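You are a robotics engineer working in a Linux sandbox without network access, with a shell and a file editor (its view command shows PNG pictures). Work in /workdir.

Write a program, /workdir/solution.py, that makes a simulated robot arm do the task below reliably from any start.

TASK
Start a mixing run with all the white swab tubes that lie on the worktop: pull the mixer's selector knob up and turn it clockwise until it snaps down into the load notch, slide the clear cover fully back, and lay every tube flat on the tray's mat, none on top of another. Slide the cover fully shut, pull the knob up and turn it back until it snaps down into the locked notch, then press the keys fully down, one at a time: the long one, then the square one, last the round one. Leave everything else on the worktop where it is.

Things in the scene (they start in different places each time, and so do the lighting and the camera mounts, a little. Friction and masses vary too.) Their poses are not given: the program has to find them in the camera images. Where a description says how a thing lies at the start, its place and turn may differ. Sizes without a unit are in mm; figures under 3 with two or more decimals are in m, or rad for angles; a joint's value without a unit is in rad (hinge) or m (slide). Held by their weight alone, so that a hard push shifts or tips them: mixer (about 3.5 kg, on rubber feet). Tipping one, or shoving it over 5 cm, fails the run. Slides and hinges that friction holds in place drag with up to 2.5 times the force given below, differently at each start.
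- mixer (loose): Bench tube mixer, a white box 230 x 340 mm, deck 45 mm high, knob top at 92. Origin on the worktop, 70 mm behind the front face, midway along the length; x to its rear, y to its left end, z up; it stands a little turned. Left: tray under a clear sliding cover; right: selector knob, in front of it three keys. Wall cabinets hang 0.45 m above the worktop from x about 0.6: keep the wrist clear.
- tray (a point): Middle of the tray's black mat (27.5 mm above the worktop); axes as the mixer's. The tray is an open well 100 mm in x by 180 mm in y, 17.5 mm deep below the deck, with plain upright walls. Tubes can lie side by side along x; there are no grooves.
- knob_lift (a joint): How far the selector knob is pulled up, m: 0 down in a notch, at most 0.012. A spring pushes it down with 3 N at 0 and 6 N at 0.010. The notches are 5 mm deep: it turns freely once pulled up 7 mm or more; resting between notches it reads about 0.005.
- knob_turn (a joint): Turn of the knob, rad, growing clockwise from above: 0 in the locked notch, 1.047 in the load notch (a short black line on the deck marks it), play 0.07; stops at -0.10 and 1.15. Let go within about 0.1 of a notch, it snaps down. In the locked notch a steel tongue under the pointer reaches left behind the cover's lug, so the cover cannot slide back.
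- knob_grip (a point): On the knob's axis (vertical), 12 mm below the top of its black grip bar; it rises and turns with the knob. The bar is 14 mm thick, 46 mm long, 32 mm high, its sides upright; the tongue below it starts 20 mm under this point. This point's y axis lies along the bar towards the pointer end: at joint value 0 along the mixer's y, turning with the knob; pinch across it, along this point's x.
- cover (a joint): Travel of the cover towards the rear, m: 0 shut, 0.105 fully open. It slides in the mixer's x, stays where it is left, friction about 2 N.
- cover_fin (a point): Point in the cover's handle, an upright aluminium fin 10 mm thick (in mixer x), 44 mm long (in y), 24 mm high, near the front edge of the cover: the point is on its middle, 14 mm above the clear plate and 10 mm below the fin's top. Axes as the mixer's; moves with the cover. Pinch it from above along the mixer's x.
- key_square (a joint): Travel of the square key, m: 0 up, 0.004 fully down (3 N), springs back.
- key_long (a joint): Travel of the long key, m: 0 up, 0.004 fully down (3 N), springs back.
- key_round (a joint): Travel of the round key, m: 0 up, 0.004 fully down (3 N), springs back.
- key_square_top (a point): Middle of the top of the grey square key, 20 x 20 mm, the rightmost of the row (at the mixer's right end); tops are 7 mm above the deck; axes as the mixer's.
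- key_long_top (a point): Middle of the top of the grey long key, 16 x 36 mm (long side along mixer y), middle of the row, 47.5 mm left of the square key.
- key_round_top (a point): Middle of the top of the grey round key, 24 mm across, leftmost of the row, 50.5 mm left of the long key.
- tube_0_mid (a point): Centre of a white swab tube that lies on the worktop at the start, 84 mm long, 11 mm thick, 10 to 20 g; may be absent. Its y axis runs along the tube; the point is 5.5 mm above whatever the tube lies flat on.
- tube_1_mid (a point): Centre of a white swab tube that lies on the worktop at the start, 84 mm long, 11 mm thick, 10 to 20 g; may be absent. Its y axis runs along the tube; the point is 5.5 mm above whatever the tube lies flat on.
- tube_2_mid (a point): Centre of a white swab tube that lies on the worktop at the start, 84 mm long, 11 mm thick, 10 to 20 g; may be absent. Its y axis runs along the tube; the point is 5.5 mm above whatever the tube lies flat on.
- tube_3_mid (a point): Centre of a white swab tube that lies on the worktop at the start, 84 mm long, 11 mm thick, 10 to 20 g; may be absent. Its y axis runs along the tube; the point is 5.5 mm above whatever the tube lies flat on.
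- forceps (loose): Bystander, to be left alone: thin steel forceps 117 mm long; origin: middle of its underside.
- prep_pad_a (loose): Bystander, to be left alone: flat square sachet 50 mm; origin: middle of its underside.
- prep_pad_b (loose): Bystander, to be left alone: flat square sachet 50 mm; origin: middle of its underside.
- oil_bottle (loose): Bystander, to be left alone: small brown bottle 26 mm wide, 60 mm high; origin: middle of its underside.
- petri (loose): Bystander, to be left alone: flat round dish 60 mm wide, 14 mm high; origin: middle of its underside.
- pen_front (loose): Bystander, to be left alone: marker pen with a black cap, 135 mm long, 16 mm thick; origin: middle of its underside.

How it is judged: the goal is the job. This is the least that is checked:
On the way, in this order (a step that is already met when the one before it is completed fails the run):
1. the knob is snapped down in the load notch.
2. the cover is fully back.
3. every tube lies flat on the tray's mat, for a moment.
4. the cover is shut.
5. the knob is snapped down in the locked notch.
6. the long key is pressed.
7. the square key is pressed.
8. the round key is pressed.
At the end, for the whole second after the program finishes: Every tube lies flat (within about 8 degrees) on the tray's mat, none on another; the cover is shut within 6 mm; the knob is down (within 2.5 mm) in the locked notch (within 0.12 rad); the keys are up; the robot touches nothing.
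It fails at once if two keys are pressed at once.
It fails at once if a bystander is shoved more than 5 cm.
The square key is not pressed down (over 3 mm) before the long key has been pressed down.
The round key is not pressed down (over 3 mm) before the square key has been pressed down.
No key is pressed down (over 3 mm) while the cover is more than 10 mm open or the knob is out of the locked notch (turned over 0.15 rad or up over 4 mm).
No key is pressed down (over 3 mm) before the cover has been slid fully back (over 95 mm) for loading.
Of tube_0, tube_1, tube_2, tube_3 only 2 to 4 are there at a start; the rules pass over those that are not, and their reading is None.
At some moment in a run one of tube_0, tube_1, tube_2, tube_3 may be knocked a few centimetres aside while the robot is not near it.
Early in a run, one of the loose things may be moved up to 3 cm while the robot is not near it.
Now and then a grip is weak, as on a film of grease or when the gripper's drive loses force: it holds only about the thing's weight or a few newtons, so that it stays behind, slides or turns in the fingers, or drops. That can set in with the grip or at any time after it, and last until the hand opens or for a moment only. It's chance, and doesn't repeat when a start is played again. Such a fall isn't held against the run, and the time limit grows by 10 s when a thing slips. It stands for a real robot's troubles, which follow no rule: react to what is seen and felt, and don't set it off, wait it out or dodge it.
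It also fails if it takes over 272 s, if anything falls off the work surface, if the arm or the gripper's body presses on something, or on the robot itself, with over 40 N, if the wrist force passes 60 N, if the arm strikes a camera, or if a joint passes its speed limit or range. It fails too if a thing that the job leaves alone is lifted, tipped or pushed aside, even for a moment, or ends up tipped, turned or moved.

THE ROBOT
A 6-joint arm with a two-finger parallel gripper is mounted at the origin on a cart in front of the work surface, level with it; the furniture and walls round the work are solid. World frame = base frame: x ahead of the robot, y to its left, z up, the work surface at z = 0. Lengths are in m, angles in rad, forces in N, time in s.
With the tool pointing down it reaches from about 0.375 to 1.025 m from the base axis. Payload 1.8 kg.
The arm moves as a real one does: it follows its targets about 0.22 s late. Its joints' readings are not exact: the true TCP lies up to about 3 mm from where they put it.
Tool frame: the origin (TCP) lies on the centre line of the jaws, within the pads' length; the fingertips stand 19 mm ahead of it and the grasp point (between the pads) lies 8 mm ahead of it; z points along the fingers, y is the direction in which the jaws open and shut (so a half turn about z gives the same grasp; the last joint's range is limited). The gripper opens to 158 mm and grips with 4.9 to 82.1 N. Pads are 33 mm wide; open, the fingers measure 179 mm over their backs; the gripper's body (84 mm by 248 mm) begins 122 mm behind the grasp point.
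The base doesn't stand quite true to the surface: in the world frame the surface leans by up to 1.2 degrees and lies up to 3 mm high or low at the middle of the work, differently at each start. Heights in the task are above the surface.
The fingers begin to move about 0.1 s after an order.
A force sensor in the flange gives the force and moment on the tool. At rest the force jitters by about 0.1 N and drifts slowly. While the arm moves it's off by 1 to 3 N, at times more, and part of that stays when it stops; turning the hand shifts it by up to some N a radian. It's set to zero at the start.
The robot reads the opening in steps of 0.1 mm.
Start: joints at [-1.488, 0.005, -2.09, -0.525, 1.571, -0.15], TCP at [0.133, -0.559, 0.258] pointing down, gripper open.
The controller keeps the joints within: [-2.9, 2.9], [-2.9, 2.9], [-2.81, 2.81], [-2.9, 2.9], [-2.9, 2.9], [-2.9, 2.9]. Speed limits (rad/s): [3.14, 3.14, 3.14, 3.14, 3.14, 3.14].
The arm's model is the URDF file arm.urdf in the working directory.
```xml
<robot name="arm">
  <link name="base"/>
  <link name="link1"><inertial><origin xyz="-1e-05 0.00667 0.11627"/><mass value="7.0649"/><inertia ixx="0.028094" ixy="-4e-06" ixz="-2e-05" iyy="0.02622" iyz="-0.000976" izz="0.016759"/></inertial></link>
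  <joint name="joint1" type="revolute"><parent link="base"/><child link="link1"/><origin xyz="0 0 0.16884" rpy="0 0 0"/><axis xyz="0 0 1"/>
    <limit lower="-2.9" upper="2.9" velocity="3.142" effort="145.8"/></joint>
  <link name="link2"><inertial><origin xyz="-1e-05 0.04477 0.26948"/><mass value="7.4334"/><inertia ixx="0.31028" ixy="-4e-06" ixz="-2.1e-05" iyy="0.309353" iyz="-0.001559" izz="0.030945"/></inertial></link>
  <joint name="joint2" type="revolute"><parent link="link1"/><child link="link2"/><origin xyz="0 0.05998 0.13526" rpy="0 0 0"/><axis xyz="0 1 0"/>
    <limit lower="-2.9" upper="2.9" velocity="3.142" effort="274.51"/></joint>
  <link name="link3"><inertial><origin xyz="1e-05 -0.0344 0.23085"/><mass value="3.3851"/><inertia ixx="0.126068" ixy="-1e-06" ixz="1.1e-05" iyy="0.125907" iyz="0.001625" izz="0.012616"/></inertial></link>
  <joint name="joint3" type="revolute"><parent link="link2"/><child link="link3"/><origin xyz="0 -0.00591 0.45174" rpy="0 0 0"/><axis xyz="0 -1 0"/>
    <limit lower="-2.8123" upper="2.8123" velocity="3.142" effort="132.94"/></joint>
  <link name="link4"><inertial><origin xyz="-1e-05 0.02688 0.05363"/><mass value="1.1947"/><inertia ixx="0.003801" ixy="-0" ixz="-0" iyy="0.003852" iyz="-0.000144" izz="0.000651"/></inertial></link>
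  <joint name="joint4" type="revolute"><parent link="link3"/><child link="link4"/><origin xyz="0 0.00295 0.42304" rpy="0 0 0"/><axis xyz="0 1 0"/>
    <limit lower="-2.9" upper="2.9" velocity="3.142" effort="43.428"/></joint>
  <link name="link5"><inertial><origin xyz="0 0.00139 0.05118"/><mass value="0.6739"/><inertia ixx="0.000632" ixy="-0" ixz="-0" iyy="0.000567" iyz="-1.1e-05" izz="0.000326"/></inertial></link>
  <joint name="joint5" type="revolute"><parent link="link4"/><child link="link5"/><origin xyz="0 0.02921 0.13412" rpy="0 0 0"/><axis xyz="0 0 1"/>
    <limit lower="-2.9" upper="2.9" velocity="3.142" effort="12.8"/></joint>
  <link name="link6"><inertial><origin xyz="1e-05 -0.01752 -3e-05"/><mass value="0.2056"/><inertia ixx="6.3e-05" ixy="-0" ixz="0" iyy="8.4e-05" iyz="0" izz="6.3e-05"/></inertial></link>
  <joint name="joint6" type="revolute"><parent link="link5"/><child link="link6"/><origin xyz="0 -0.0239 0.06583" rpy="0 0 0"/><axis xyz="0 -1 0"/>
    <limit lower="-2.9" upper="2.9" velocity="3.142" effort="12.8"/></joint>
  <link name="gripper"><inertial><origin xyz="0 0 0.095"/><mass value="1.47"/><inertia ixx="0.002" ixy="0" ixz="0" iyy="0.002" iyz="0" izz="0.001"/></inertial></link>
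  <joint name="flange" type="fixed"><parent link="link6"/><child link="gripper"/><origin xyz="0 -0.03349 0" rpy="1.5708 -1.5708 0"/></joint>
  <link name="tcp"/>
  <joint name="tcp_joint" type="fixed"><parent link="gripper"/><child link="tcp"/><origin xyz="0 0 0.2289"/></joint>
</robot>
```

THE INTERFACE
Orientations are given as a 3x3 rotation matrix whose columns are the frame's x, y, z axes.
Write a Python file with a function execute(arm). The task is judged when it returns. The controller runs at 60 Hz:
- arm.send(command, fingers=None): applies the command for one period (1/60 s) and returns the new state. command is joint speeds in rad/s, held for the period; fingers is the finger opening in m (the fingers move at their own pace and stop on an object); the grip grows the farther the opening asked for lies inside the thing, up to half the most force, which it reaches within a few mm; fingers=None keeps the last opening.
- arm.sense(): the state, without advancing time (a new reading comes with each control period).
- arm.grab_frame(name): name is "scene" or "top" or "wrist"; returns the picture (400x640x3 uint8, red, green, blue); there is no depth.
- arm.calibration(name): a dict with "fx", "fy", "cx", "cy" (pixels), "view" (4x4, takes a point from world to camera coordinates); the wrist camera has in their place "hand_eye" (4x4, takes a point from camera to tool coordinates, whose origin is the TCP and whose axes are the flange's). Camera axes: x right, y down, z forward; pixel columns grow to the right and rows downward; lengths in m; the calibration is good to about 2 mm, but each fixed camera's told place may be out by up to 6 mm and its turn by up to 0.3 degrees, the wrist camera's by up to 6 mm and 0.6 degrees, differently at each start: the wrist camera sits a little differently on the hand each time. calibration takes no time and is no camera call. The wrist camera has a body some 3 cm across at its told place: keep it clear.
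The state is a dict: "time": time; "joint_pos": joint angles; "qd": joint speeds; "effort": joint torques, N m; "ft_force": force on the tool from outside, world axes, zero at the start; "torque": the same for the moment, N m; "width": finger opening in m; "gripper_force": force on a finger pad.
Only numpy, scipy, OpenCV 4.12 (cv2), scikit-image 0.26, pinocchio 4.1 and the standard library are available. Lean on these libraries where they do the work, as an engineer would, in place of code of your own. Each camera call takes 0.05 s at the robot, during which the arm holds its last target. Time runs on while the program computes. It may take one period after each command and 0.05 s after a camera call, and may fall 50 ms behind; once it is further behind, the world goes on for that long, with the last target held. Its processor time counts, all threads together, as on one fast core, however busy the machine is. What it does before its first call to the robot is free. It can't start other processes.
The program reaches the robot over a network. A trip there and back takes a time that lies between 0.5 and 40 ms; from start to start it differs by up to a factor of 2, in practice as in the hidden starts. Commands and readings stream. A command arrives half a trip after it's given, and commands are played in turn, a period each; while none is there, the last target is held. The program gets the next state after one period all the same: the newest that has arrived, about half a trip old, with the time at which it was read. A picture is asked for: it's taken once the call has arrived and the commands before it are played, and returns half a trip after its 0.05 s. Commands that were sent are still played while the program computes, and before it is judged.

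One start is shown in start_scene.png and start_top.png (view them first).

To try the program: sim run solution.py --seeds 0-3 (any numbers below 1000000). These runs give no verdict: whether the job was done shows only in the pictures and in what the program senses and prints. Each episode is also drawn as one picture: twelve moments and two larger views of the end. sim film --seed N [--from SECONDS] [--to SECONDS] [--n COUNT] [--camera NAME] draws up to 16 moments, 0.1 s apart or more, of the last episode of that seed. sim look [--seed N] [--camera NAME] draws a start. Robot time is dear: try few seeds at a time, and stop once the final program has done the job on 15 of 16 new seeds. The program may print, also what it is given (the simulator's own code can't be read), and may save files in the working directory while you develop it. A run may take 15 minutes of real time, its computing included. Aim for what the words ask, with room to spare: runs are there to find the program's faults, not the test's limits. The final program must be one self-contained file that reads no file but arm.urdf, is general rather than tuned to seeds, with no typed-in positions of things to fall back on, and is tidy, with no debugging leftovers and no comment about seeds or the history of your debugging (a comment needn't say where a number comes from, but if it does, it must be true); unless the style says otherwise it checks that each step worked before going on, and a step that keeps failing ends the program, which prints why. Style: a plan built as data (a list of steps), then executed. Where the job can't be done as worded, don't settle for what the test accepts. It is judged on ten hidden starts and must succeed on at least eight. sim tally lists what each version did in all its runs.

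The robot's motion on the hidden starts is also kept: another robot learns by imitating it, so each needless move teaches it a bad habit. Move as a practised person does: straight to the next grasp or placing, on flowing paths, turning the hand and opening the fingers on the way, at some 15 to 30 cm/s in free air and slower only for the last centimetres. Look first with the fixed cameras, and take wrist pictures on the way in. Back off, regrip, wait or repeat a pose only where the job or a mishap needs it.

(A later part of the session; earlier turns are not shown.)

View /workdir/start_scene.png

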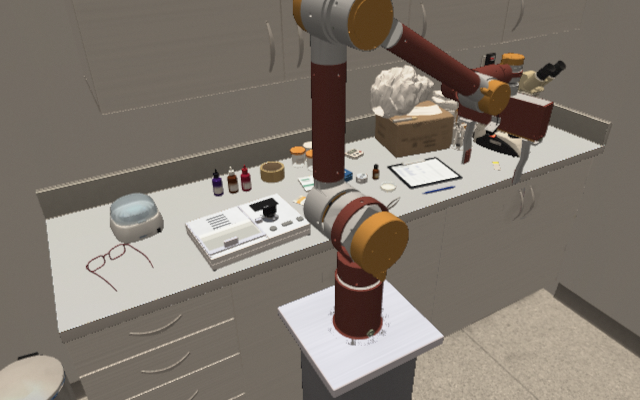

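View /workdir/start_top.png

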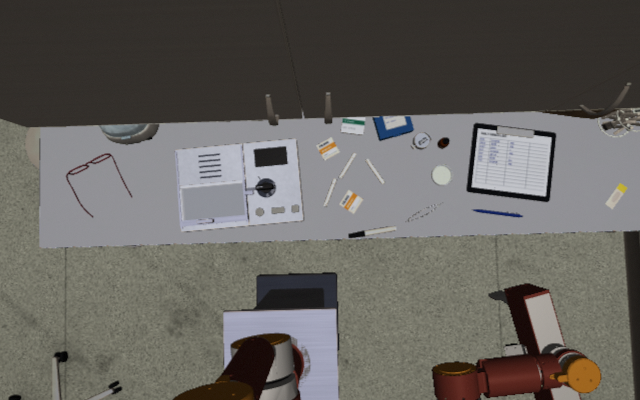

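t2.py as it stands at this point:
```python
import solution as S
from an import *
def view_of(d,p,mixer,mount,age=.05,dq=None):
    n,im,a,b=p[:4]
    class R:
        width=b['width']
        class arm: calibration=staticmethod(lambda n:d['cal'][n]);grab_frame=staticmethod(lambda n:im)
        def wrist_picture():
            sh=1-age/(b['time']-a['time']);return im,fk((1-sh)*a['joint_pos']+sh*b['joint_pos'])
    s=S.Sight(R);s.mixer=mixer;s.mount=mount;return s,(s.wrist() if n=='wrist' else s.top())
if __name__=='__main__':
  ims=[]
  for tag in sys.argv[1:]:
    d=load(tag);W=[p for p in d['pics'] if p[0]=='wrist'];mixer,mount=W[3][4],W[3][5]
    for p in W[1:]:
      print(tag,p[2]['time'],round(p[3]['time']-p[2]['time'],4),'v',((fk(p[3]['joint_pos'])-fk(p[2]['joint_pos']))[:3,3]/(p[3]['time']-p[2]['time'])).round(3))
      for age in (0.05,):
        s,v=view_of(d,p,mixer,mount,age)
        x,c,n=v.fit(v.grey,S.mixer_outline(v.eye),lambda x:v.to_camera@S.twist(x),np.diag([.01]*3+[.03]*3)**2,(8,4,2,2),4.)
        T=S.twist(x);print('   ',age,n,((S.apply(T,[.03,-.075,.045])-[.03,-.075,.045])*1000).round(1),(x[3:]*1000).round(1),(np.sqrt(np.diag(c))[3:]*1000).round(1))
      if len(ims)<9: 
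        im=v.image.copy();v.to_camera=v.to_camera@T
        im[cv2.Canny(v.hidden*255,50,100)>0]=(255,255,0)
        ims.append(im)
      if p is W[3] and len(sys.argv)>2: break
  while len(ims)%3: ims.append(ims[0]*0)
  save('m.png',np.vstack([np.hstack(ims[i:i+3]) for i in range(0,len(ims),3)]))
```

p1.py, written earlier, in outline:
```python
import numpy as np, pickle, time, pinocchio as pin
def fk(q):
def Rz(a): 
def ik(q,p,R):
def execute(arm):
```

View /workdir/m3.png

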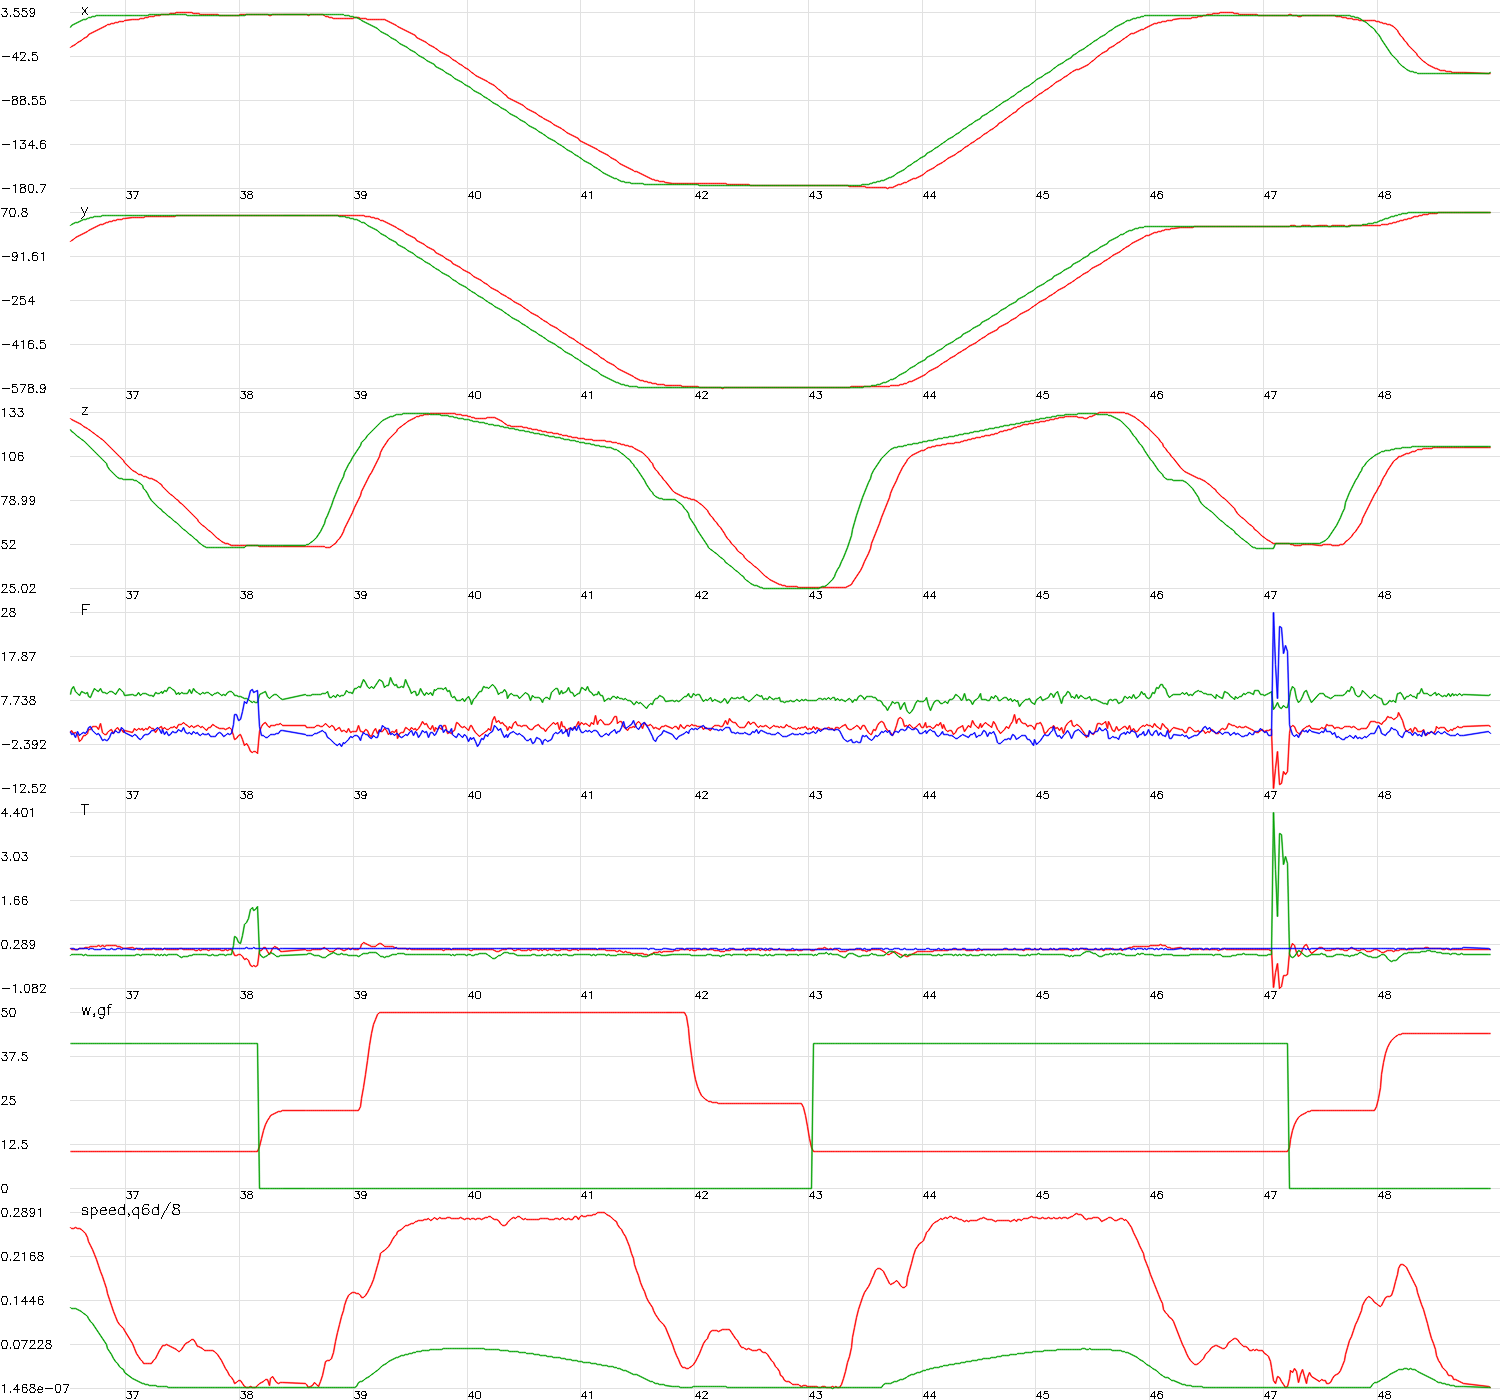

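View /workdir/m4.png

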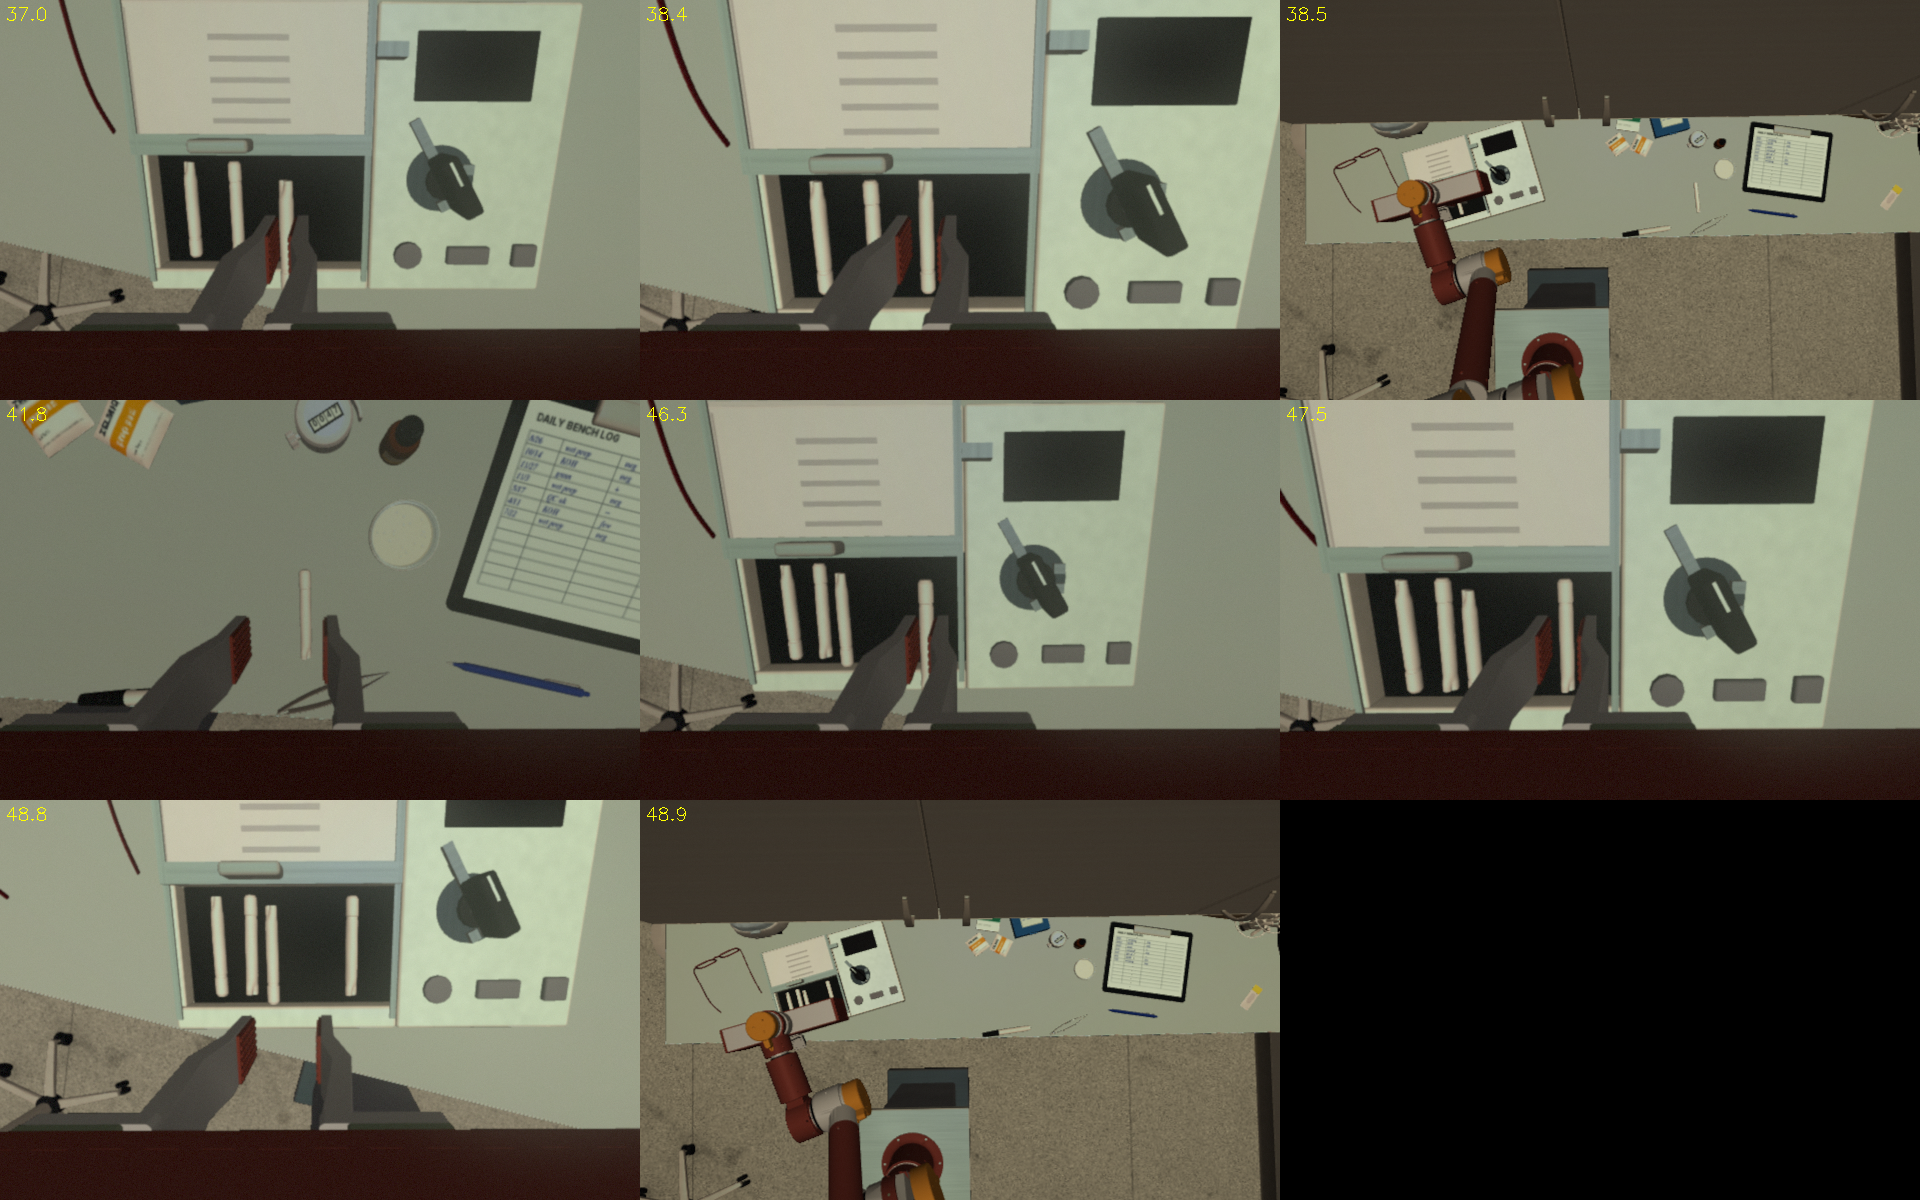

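```bash
cd /workdir; cat > t3.py <<'E'
from t2 import *
from p1 import pin,m as model,F
from scipy.optimize import least_squares
dd=model.createData()
def camtwist(st,mount):
    J=pin.computeFrameJacobian(model,dd,st['joint_pos'],F,pin.LOCAL);return pin.SE3(mount).inverse().action@(J@st['qd'])
for tag in sys.argv[1:]:
    d=load(tag);W=[p for p in d['pics'] if p[0]=='wrist'][1:];mount=W[0][5];ref=W[-1][4]
    print(tag)
    for p in W:
        h=S.apply(np.linalg.inv(p[4]),fk(p[3]['joint_pos'])[:3,3])
        if h[1]<-.175: continue
        s,v=view_of(d,p,ref,mount);O=S.mixer_outline(v.eye)
        x,c,n=v.fit(v.grey,O,lambda x:v.to_camera@S.twist(x),np.diag([.01]*3+[.03]*3)**2,(8,4,2,2),3.)
        f,nn,good=v.edges(v.grey,O,v.to_camera@S.twist(x),2,3.);tw=camtwist(p[2],mount);out=''
        for TR in (0,.02,-.02):
            def res(x):
                X=S.apply(v.to_camera@S.twist(x/1000),O[good,:3]);dt=(f[good,1:]-200)/400*TR
                X=X-(tw[:3]+np.cross(tw[3:],X))*dt
                return ((v.project(X,np.eye(4))-f[good])*nn[good]).sum(1)
            r=least_squares(res,x*1000,loss='cauchy',f_scale=.3);M=ref@S.twist(r.x/1000)
            out+=' | z%5.1f tilt%6.1f%6.1f r%.3f'%(S.apply(M,[.03,0,.045])[2]*1000,*(M[:2,2]*1000),np.median(abs(r.fun)))
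        print('%5.1f'%p[2]['time'],(h*1000).round().astype(int),n,(tw*1000).round().astype(int),out,'own',(S.twist(x)[:2,2]*1000+ref[:2,2]*1000).round(1))
E
python t3.py 12483 11839
```

```text
12483
  4.7 [  29 -160  109] 123 [   3  -63   -8    2   26 -110]  | z 41.8 tilt  12.5   3.4 r0.133 | z 42.2 tilt  15.0  -2.2 r0.197 | z 41.4 tilt   9.5   8.5 r0.143 own [14.   1.8]
  8.4 [ 29 -75  99] 156 [ 5  1 -5  1  6 10]  | z 43.4 tilt  31.0   2.3 r0.110 | z 43.4 tilt  30.8   2.3 r0.110 | z 43.4 tilt  31.2   2.3 r0.109 own [29.3 -3.6]
 19.5 [ -4 124  97] 176 [-53 -27  65  10 -25  55]  | z 41.6 tilt  14.0  -0.1 r0.131 | z 41.2 tilt   4.7   0.1 r0.147 | z 41.9 tilt  23.3   0.2 r0.128 own [14.4 -0.2]
 20.8 [ -1 132  48] 118 [-1  0  2 -2  1 -3]  | z 42.9 tilt  33.2  -0.3 r0.172 | z 42.9 tilt  33.1  -0.4 r0.174 | z 42.9 tilt  33.3  -0.2 r0.172 own [32.  -6.9]
 28.1 [-5 85 97] 179 [-45 -23  72  -7 -26 122]  | z 41.7 tilt  12.7   0.8 r0.168 | z 41.5 tilt   4.3  -0.1 r0.146 | z 42.0 tilt  22.0   1.9 r0.180 own [13.9 -0.5]
 29.4 [-1 94 48] 146 [ 0  0  2 -3  2 -1]  | z 43.0 tilt  31.2   1.1 r0.131 | z 43.0 tilt  31.0   1.1 r0.130 | z 43.0 tilt  31.3   1.1 r0.130 own [30.7 -4.4]
 37.0 [-6 48 97] 182 [-44 -33  72  -6 -29 105]  | z 42.0 tilt  14.8  -1.9 r0.159 | z 41.7 tilt   5.6  -1.8 r0.142 | z 42.5 tilt  24.5  -2.2 r0.168 own [15.8 -3.6]
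 38.4 [-1 57 49] 168 [ -3   4   8 -18   2  -5]  | z 43.0 tilt  25.1   4.7 r0.160 | z 43.0 tilt  24.6   4.6 r0.143 | z 42.9 tilt  25.6   5.0 r0.169 own [25.8  0.3]
 46.2 [-5 11 99] 185 [-57 -40  85  -4  -9 -17]  | z 42.3 tilt  15.1  -4.0 r0.123 | z 41.8 tilt   3.1  -3.9 r0.136 | z 42.8 tilt  26.8  -3.6 r0.142 own [15.4 -5.3]
 47.4 [-2 19 50] 169 [  7   5  14 -31  17  15]  | z 43.0 tilt  23.8   2.5 r0.150 | z 43.3 tilt  24.6   2.7 r0.156 | z 42.8 tilt  23.0   2.5 r0.164 own [23.1 -1.8]
 48.8 [-62  70 110] 122 [-3  6  2 -3 -1  4]  | z 41.9 tilt  11.1  -3.1 r0.149 | z 42.0 tilt  10.6  -3.0 r0.130 | z 41.9 tilt  11.9  -3.3 r0.166 own [11.4 -4.5]
 58.4 [ 28 -75  98] 125 [  6   7  -8 -11  14   0]  | z 42.3 tilt  16.0   0.8 r0.087 | z 42.2 tilt  15.0   1.8 r0.089 | z 42.3 tilt  17.1  -0.2 r0.081 own [17.5 -1. ]
11839
  4.1 [  28 -159  108] 122 [  5 -63  -7   2  25 -96]  | z 42.6 tilt  -1.9  -9.4 r0.183 | z 42.8 tilt  -4.7 -12.2 r0.194 | z 42.3 tilt  -4.2  -6.1 r0.127 own [-1.8 -8.5]
  7.9 [ 29 -75  99] 151 [-1 -2 -7  8  2 -1]  | z 44.6 tilt  12.5 -13.5 r0.107 | z 44.5 tilt  12.5 -13.2 r0.102 | z 44.7 tilt  12.4 -13.8 r0.109 own [ 10.8 -13.8]
 18.6 [ -7 123  96] 173 [-26 -23  70 -16 -38 197]  | z 42.0 tilt   4.8 -20.0 r0.177 | z 42.3 tilt  -1.0 -20.5 r0.159 | z 41.9 tilt  10.3 -19.5 r0.179 own [  4.  -20.6]
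 19.9 [ -3 132  48] 118 [ 0  0  1  0  0 -1]  | z 42.7 tilt   4.0 -22.3 r0.137 | z 42.7 tilt   3.9 -22.3 r0.137 | z 42.7 tilt   4.2 -22.2 r0.137 own [  3.5 -22.5]
 25.9 [-4 87 97] 174 [-64 -40  61  16   9 -27]  | z 42.8 tilt   6.8 -27.6 r0.162 | z 42.1 tilt  -2.0 -25.3 r0.162 | z 43.5 tilt  15.5 -29.9 r0.190 own [  5.2 -28.5]
 27.1 [-3 94 49] 145 [  8   3   7 -16  11  12]  | z 44.0 tilt  17.0 -17.4 r0.129 | z 44.1 tilt  17.2 -17.3 r0.131 | z 43.9 tilt  16.8 -17.7 r0.141 own [ 15.7 -18.3]
 33.6 [-6 48 97] 179 [-49 -43  68   5 -24  72]  | z 42.9 tilt   8.9 -25.8 r0.162 | z 42.5 tilt  -0.1 -24.4 r0.170 | z 43.4 tilt  18.5 -27.1 r0.177 own [  8.1 -25.6]
 34.8 [-3 56 50] 166 [ 12   8  18 -39  23  22]  | z 43.0 tilt   0.5 -18.1 r0.208 | z 43.3 tilt   0.9 -18.7 r0.184 | z 42.6 tilt  -1.1 -16.4 r0.198 own [  0.2 -17.8]
 42.1 [14 13 98] 187 [-25 -56  73  -6 -34  98]  | z 42.8 tilt   4.0 -23.0 r0.141 | z 42.2 tilt  -4.9 -21.1 r0.128 | z 43.3 tilt  13.1 -23.8 r0.170 own [  4.1 -22.7]
 45.0 [-61  70 110] 120 [-2  7  4 -1  0  4]  | z 42.9 tilt  -0.7 -18.5 r0.205 | z 42.9 tilt  -1.0 -18.2 r0.218 | z 42.9 tilt  -0.3 -18.7 r0.223 own [ -0.1 -18.2]
 54.6 [ 28 -75  98] 128 [  4  10  -6 -16   5   1]  | z 43.5 tilt  -2.3  -6.4 r0.098 | z 43.5 tilt  -2.9  -5.4 r0.096 | z 43.6 tilt  -1.5  -7.5 r0.095 own [-2. -6.]
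```

```bash
cd /workdir; cat > t4.py <<'E'
from t2 import *
from scipy.optimize import least_squares
d=load(12483);W=[p for p in d['pics'] if p[0]=='wrist'][1:];mount=W[0][5]
ims=[]
for p in W:
    if round(p[2]['time']) not in (8,21,19,20,49,29): continue
    ref=p[4].copy();a=np.arctan2(ref[1,0],ref[0,0]);ref[:3,:3]=S.pin.exp3(np.array([0.001,0.013,0]))@S.planar(0,0,a)[:3,:3]
    s,v=view_of(d,p,ref,mount);O=S.mixer_outline(v.eye)
    x,c,n=v.fit(v.grey,O,lambda x:v.to_camera@S.twist(x),np.diag([.01]*3+[.00001]*2+[.03])**2,(8,4,2,2),3.)
    V=v.to_camera@S.twist(x);f,nn,good=v.edges(v.grey,O,V,2,3.);at=v.project(O[:,:3],V)
    im=cv2.resize(v.image[:330],None,fx=1.5,fy=1.5)
    for a,b in zip(at[good],f[good]): cv2.line(im,(a*1.5).astype(int),(a*1.5+(b-a)*30).astype(int),(255,0,0));cv2.circle(im,(a*1.5).astype(int),1,(0,0,255))
    ims.append(im)
save('m.png',np.vstack([np.hstack(ims[i:i+2]) for i in (0,2)]))
E
python t4.py
```

View /workdir/m.png

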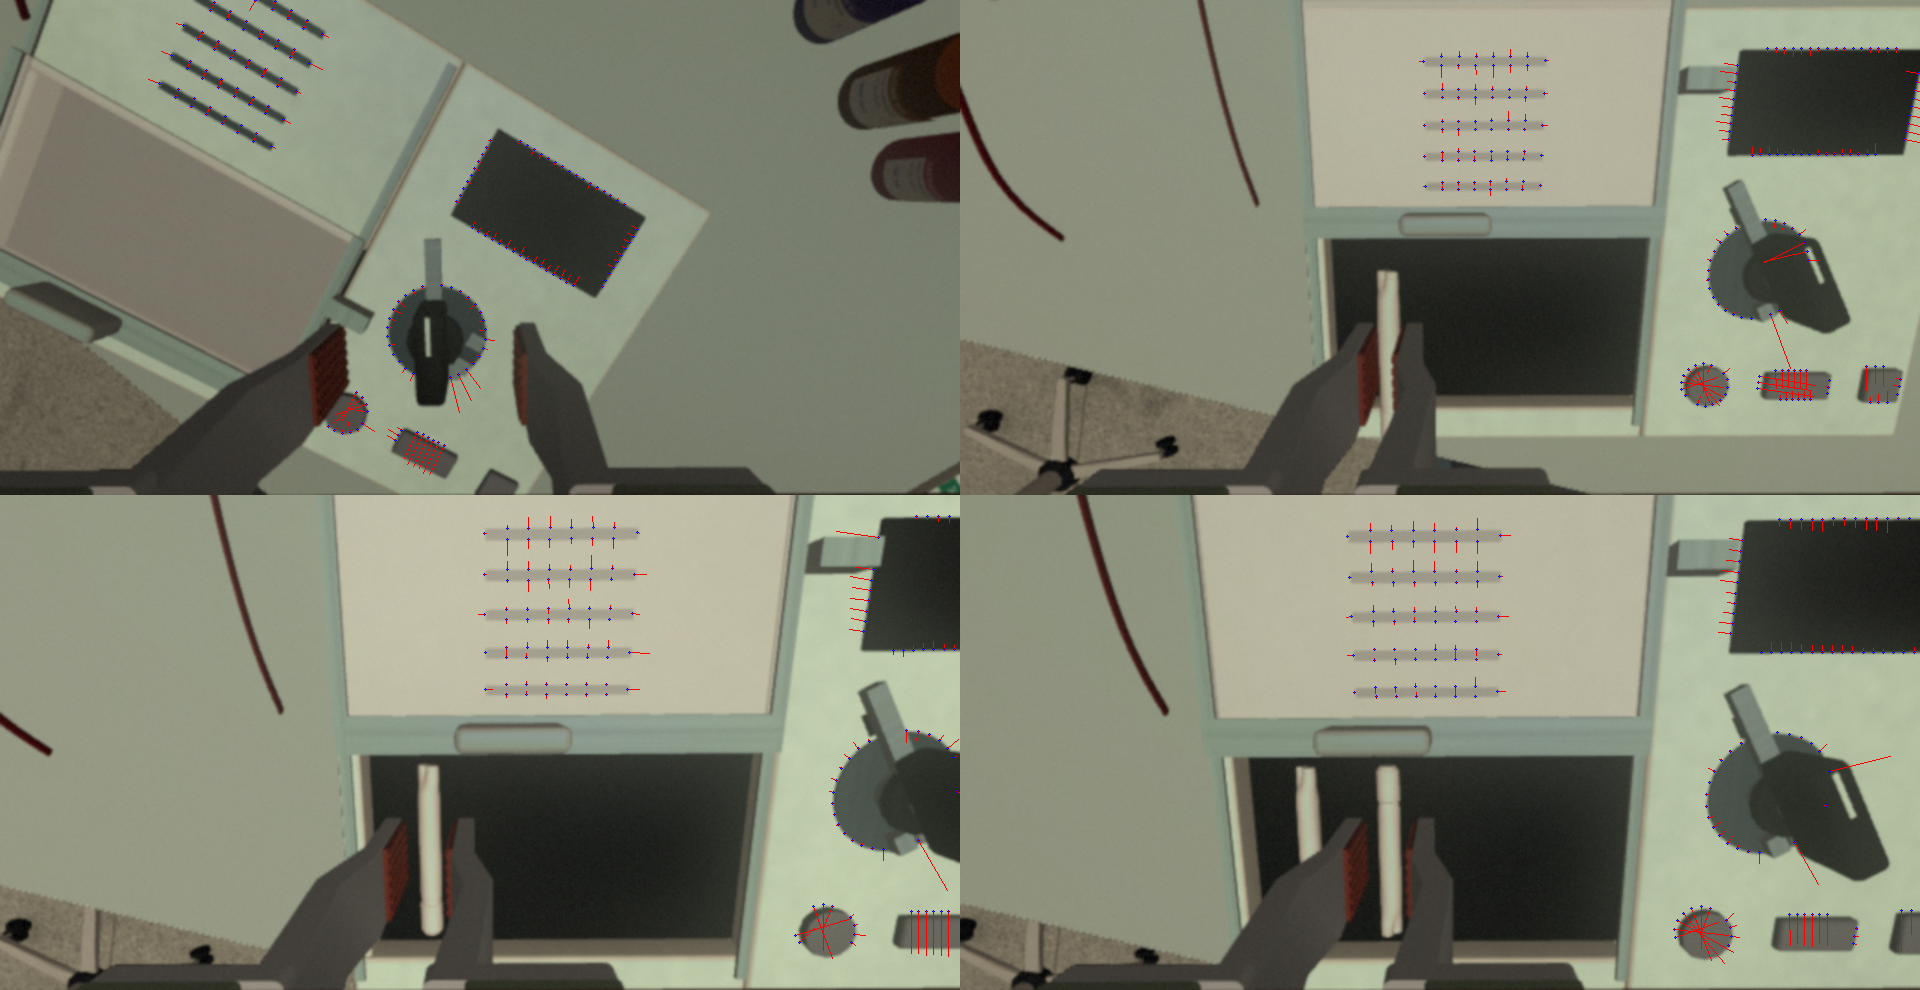

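```bash
cd /workdir; cat > ba2.py <<'E'
from t2 import *
from scipy.optimize import least_squares
G0=dict(dw=50,dl=90,dz=45.3,vx=104.8,vy=75.1,vw=4,vl=60,vz=45.3,kx=30,ky=-75,kr=27,kz=45.7,bx=-35.2,by=-102.6,gr=-.3,gs=-.3,zlo=47,zhi=51.5,f=0,cx=0,cy=0)
names=list(G0)
def outl(g):
    g={k:v/1000 for k,v in g.items()}
    M=np.vstack([S.rectangle(.115,-.095,g['dz'],g['dw'],g['dl'],10,16),*(S.rectangle(g['vx']+.015*k,g['vy'],g['vz'],g['vw'],g['vl'],0,6) for k in range(-2,3)),*(S.rectangle(g['vx']+.015*k,g['vy'],g['vz'],g['vw'],g['vl'],1,0,.5) for k in range(-2,3)),S.circle(g['kx'],g['ky'],g['kz'],g['kr'],32)])
    e=2*g['gs'];Kk=np.vstack([S.circle(g['bx'],g['by']+.0505,g['zhi'],.012+g['gr'],16),S.rectangle(g['bx'],g['by'],g['zhi'],.016+e,.036+e,3,6,.25),S.rectangle(g['bx'],g['by']-.0475,g['zhi'],.02+e,.02+e,3,3,.25)])
    return np.vstack([M,Kk]),len(M)
O0,nm=outl(G0);views=[];R0=[]
for ri,tag in enumerate(sys.argv[1:]):
    d=load(tag);W=[p for p in d['pics'] if p[0]=='wrist'][1:];mount=W[0][5];ref=W[-1][4];R0.append((mount,ref))
    for p in W:
        h=S.apply(np.linalg.inv(p[4]),fk(p[3]['joint_pos'])[:3,3])
        if h[1]<-.175: continue
        s,v=view_of(d,p,ref,mount);near=np.sum((v.eye[:2]-O0[:,:2])*S.outward(O0),1)>0;near[:nm]=False
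        O=O0.copy();O[near,2]=.047
        x,c,n=v.fit(v.grey,O,lambda x:v.to_camera@S.twist(x),np.diag([.01]*3+[.03]*3)**2,(8,4,2,2),3.)
        views.append((ri,np.linalg.inv(v.tool),near,*v.edges(v.grey,O,v.to_camera@S.twist(x),2,3.),v.K))
ng=len(names);nr=len(R0);nv=len(views)
def res(x,split=False):
    g={n:G0[n]+a for n,a in zip(names,x)};O,_=outl(g);out=[]
    for vi,(ri,Ti,near,f,nn,good,Kk) in enumerate(views):
        y=x[ng+12*ri:][:12]/1000;P=O[:,:3].copy();P[near,2]=g['zlo']/1000
        V=np.linalg.inv(S.twist(y[:6])@R0[ri][0])@S.twist(np.r_[x[ng+12*nr+4*vi:][:3],0,0,x[ng+12*nr+4*vi+3]]/1000)@Ti@R0[ri][1]@S.twist(y[6:])
        X=S.apply(V,P[good]);px=X[:,:2]/X[:,2:]*(Kk[0,0]+g['f'])+Kk[:2,2]+[g['cx'],g['cy']]
        out.append(((px-f[good])*nn[good]).sum(1))
    if split: return out
    r=np.concatenate(out);sg=[dict(dz=.02,dl=.02,f=.5,cx=.5,cy=.5).get(n,3) for n in names]
    return np.r_[np.sign(r)*np.sqrt(np.log1p((r/.4)**2)),x[:ng]/sg,(x[ng:ng+12*nr].reshape(-1,12)/([.5,.5,.5,8,8,3]+[5,5,5,30,30,10])).ravel(),(x[ng+12*nr:].reshape(-1,4)/[.6,.6,.4,2]).ravel()]
r=least_squares(res,np.zeros(ng+12*nr+4*nv),max_nfev=14);x=r.x
print({n:round(float(G0[n]+a),2) for n,a in zip(names,x)})
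for ri in range(nr): y=x[ng+12*ri:][:12];M=R0[ri][1]@S.twist(y[6:]/1000);print(y[:6].round(1),(M[:3,3]*1000).round(1),(M[:2,2]*1000).round(1))
o=res(x,True);print(np.median(abs(np.concatenate(o))))
idx=[np.arange(len(O0))[v[5]] for v in views]
for lab,sel in (('near',lambda v,i:v[2][i]),('far',lambda v,i:(i>=nm)&~v[2][i])):
    for ri in range(nr):
        a=np.concatenate([q[sel(v,i)] for q,v,i in zip(o,views,idx) if v[0]==ri]);print(lab,ri,len(a),np.percentile(a,[10,50,90]).round(2))
E
time OMP_NUM_THREADS=1 python ba2.py 12483 11839 14235
```

```text
{'dw': 49.92, 'dl': 90.02, 'dz': 45.3, 'vx': 104.91, 'vy': 75.17, 'vw': 4.1, 'vl': 60.2, 'vz': 45.81, 'kx': 29.82, 'ky': -75.09, 'kr': 27.01, 'kz': 45.08, 'bx': -35.2, 'by': -102.47, 'gr': -0.34, 'gs': -0.27, 'zlo': 47.13, 'zhi': 50.63, 'f': -0.02, 'cx': 0.12, 'cy': -0.1}
[ 0.2  0.2 -0.  -1.7  1.5 -1.8] [473.3 192.3  -2.3] [16.9  3.8]
[ 0.4  0.  -0.  -4.8 10.2 -2. ] [566.8  76.1  -1.4] [ -2.3 -13.5]
[ 0.3  0.1 -0.  -3.7  4.9 -1.7] [435.1  94.4  -3.7] [-9.8 15.1]
0.1141703928438801
near 0 238 [-0.18  0.01  0.21]
near 1 216 [-0.31 -0.06  0.2 ]
near 2 121 [-0.12  0.06  0.24]
far 0 192 [-0.21  0.02  0.19]
far 1 200 [-0.32 -0.02  0.22]
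far 2 99 [-0.19  0.05  0.23]

real	0m21.573s
user	0m14.711s
sys	0m5.845s
```

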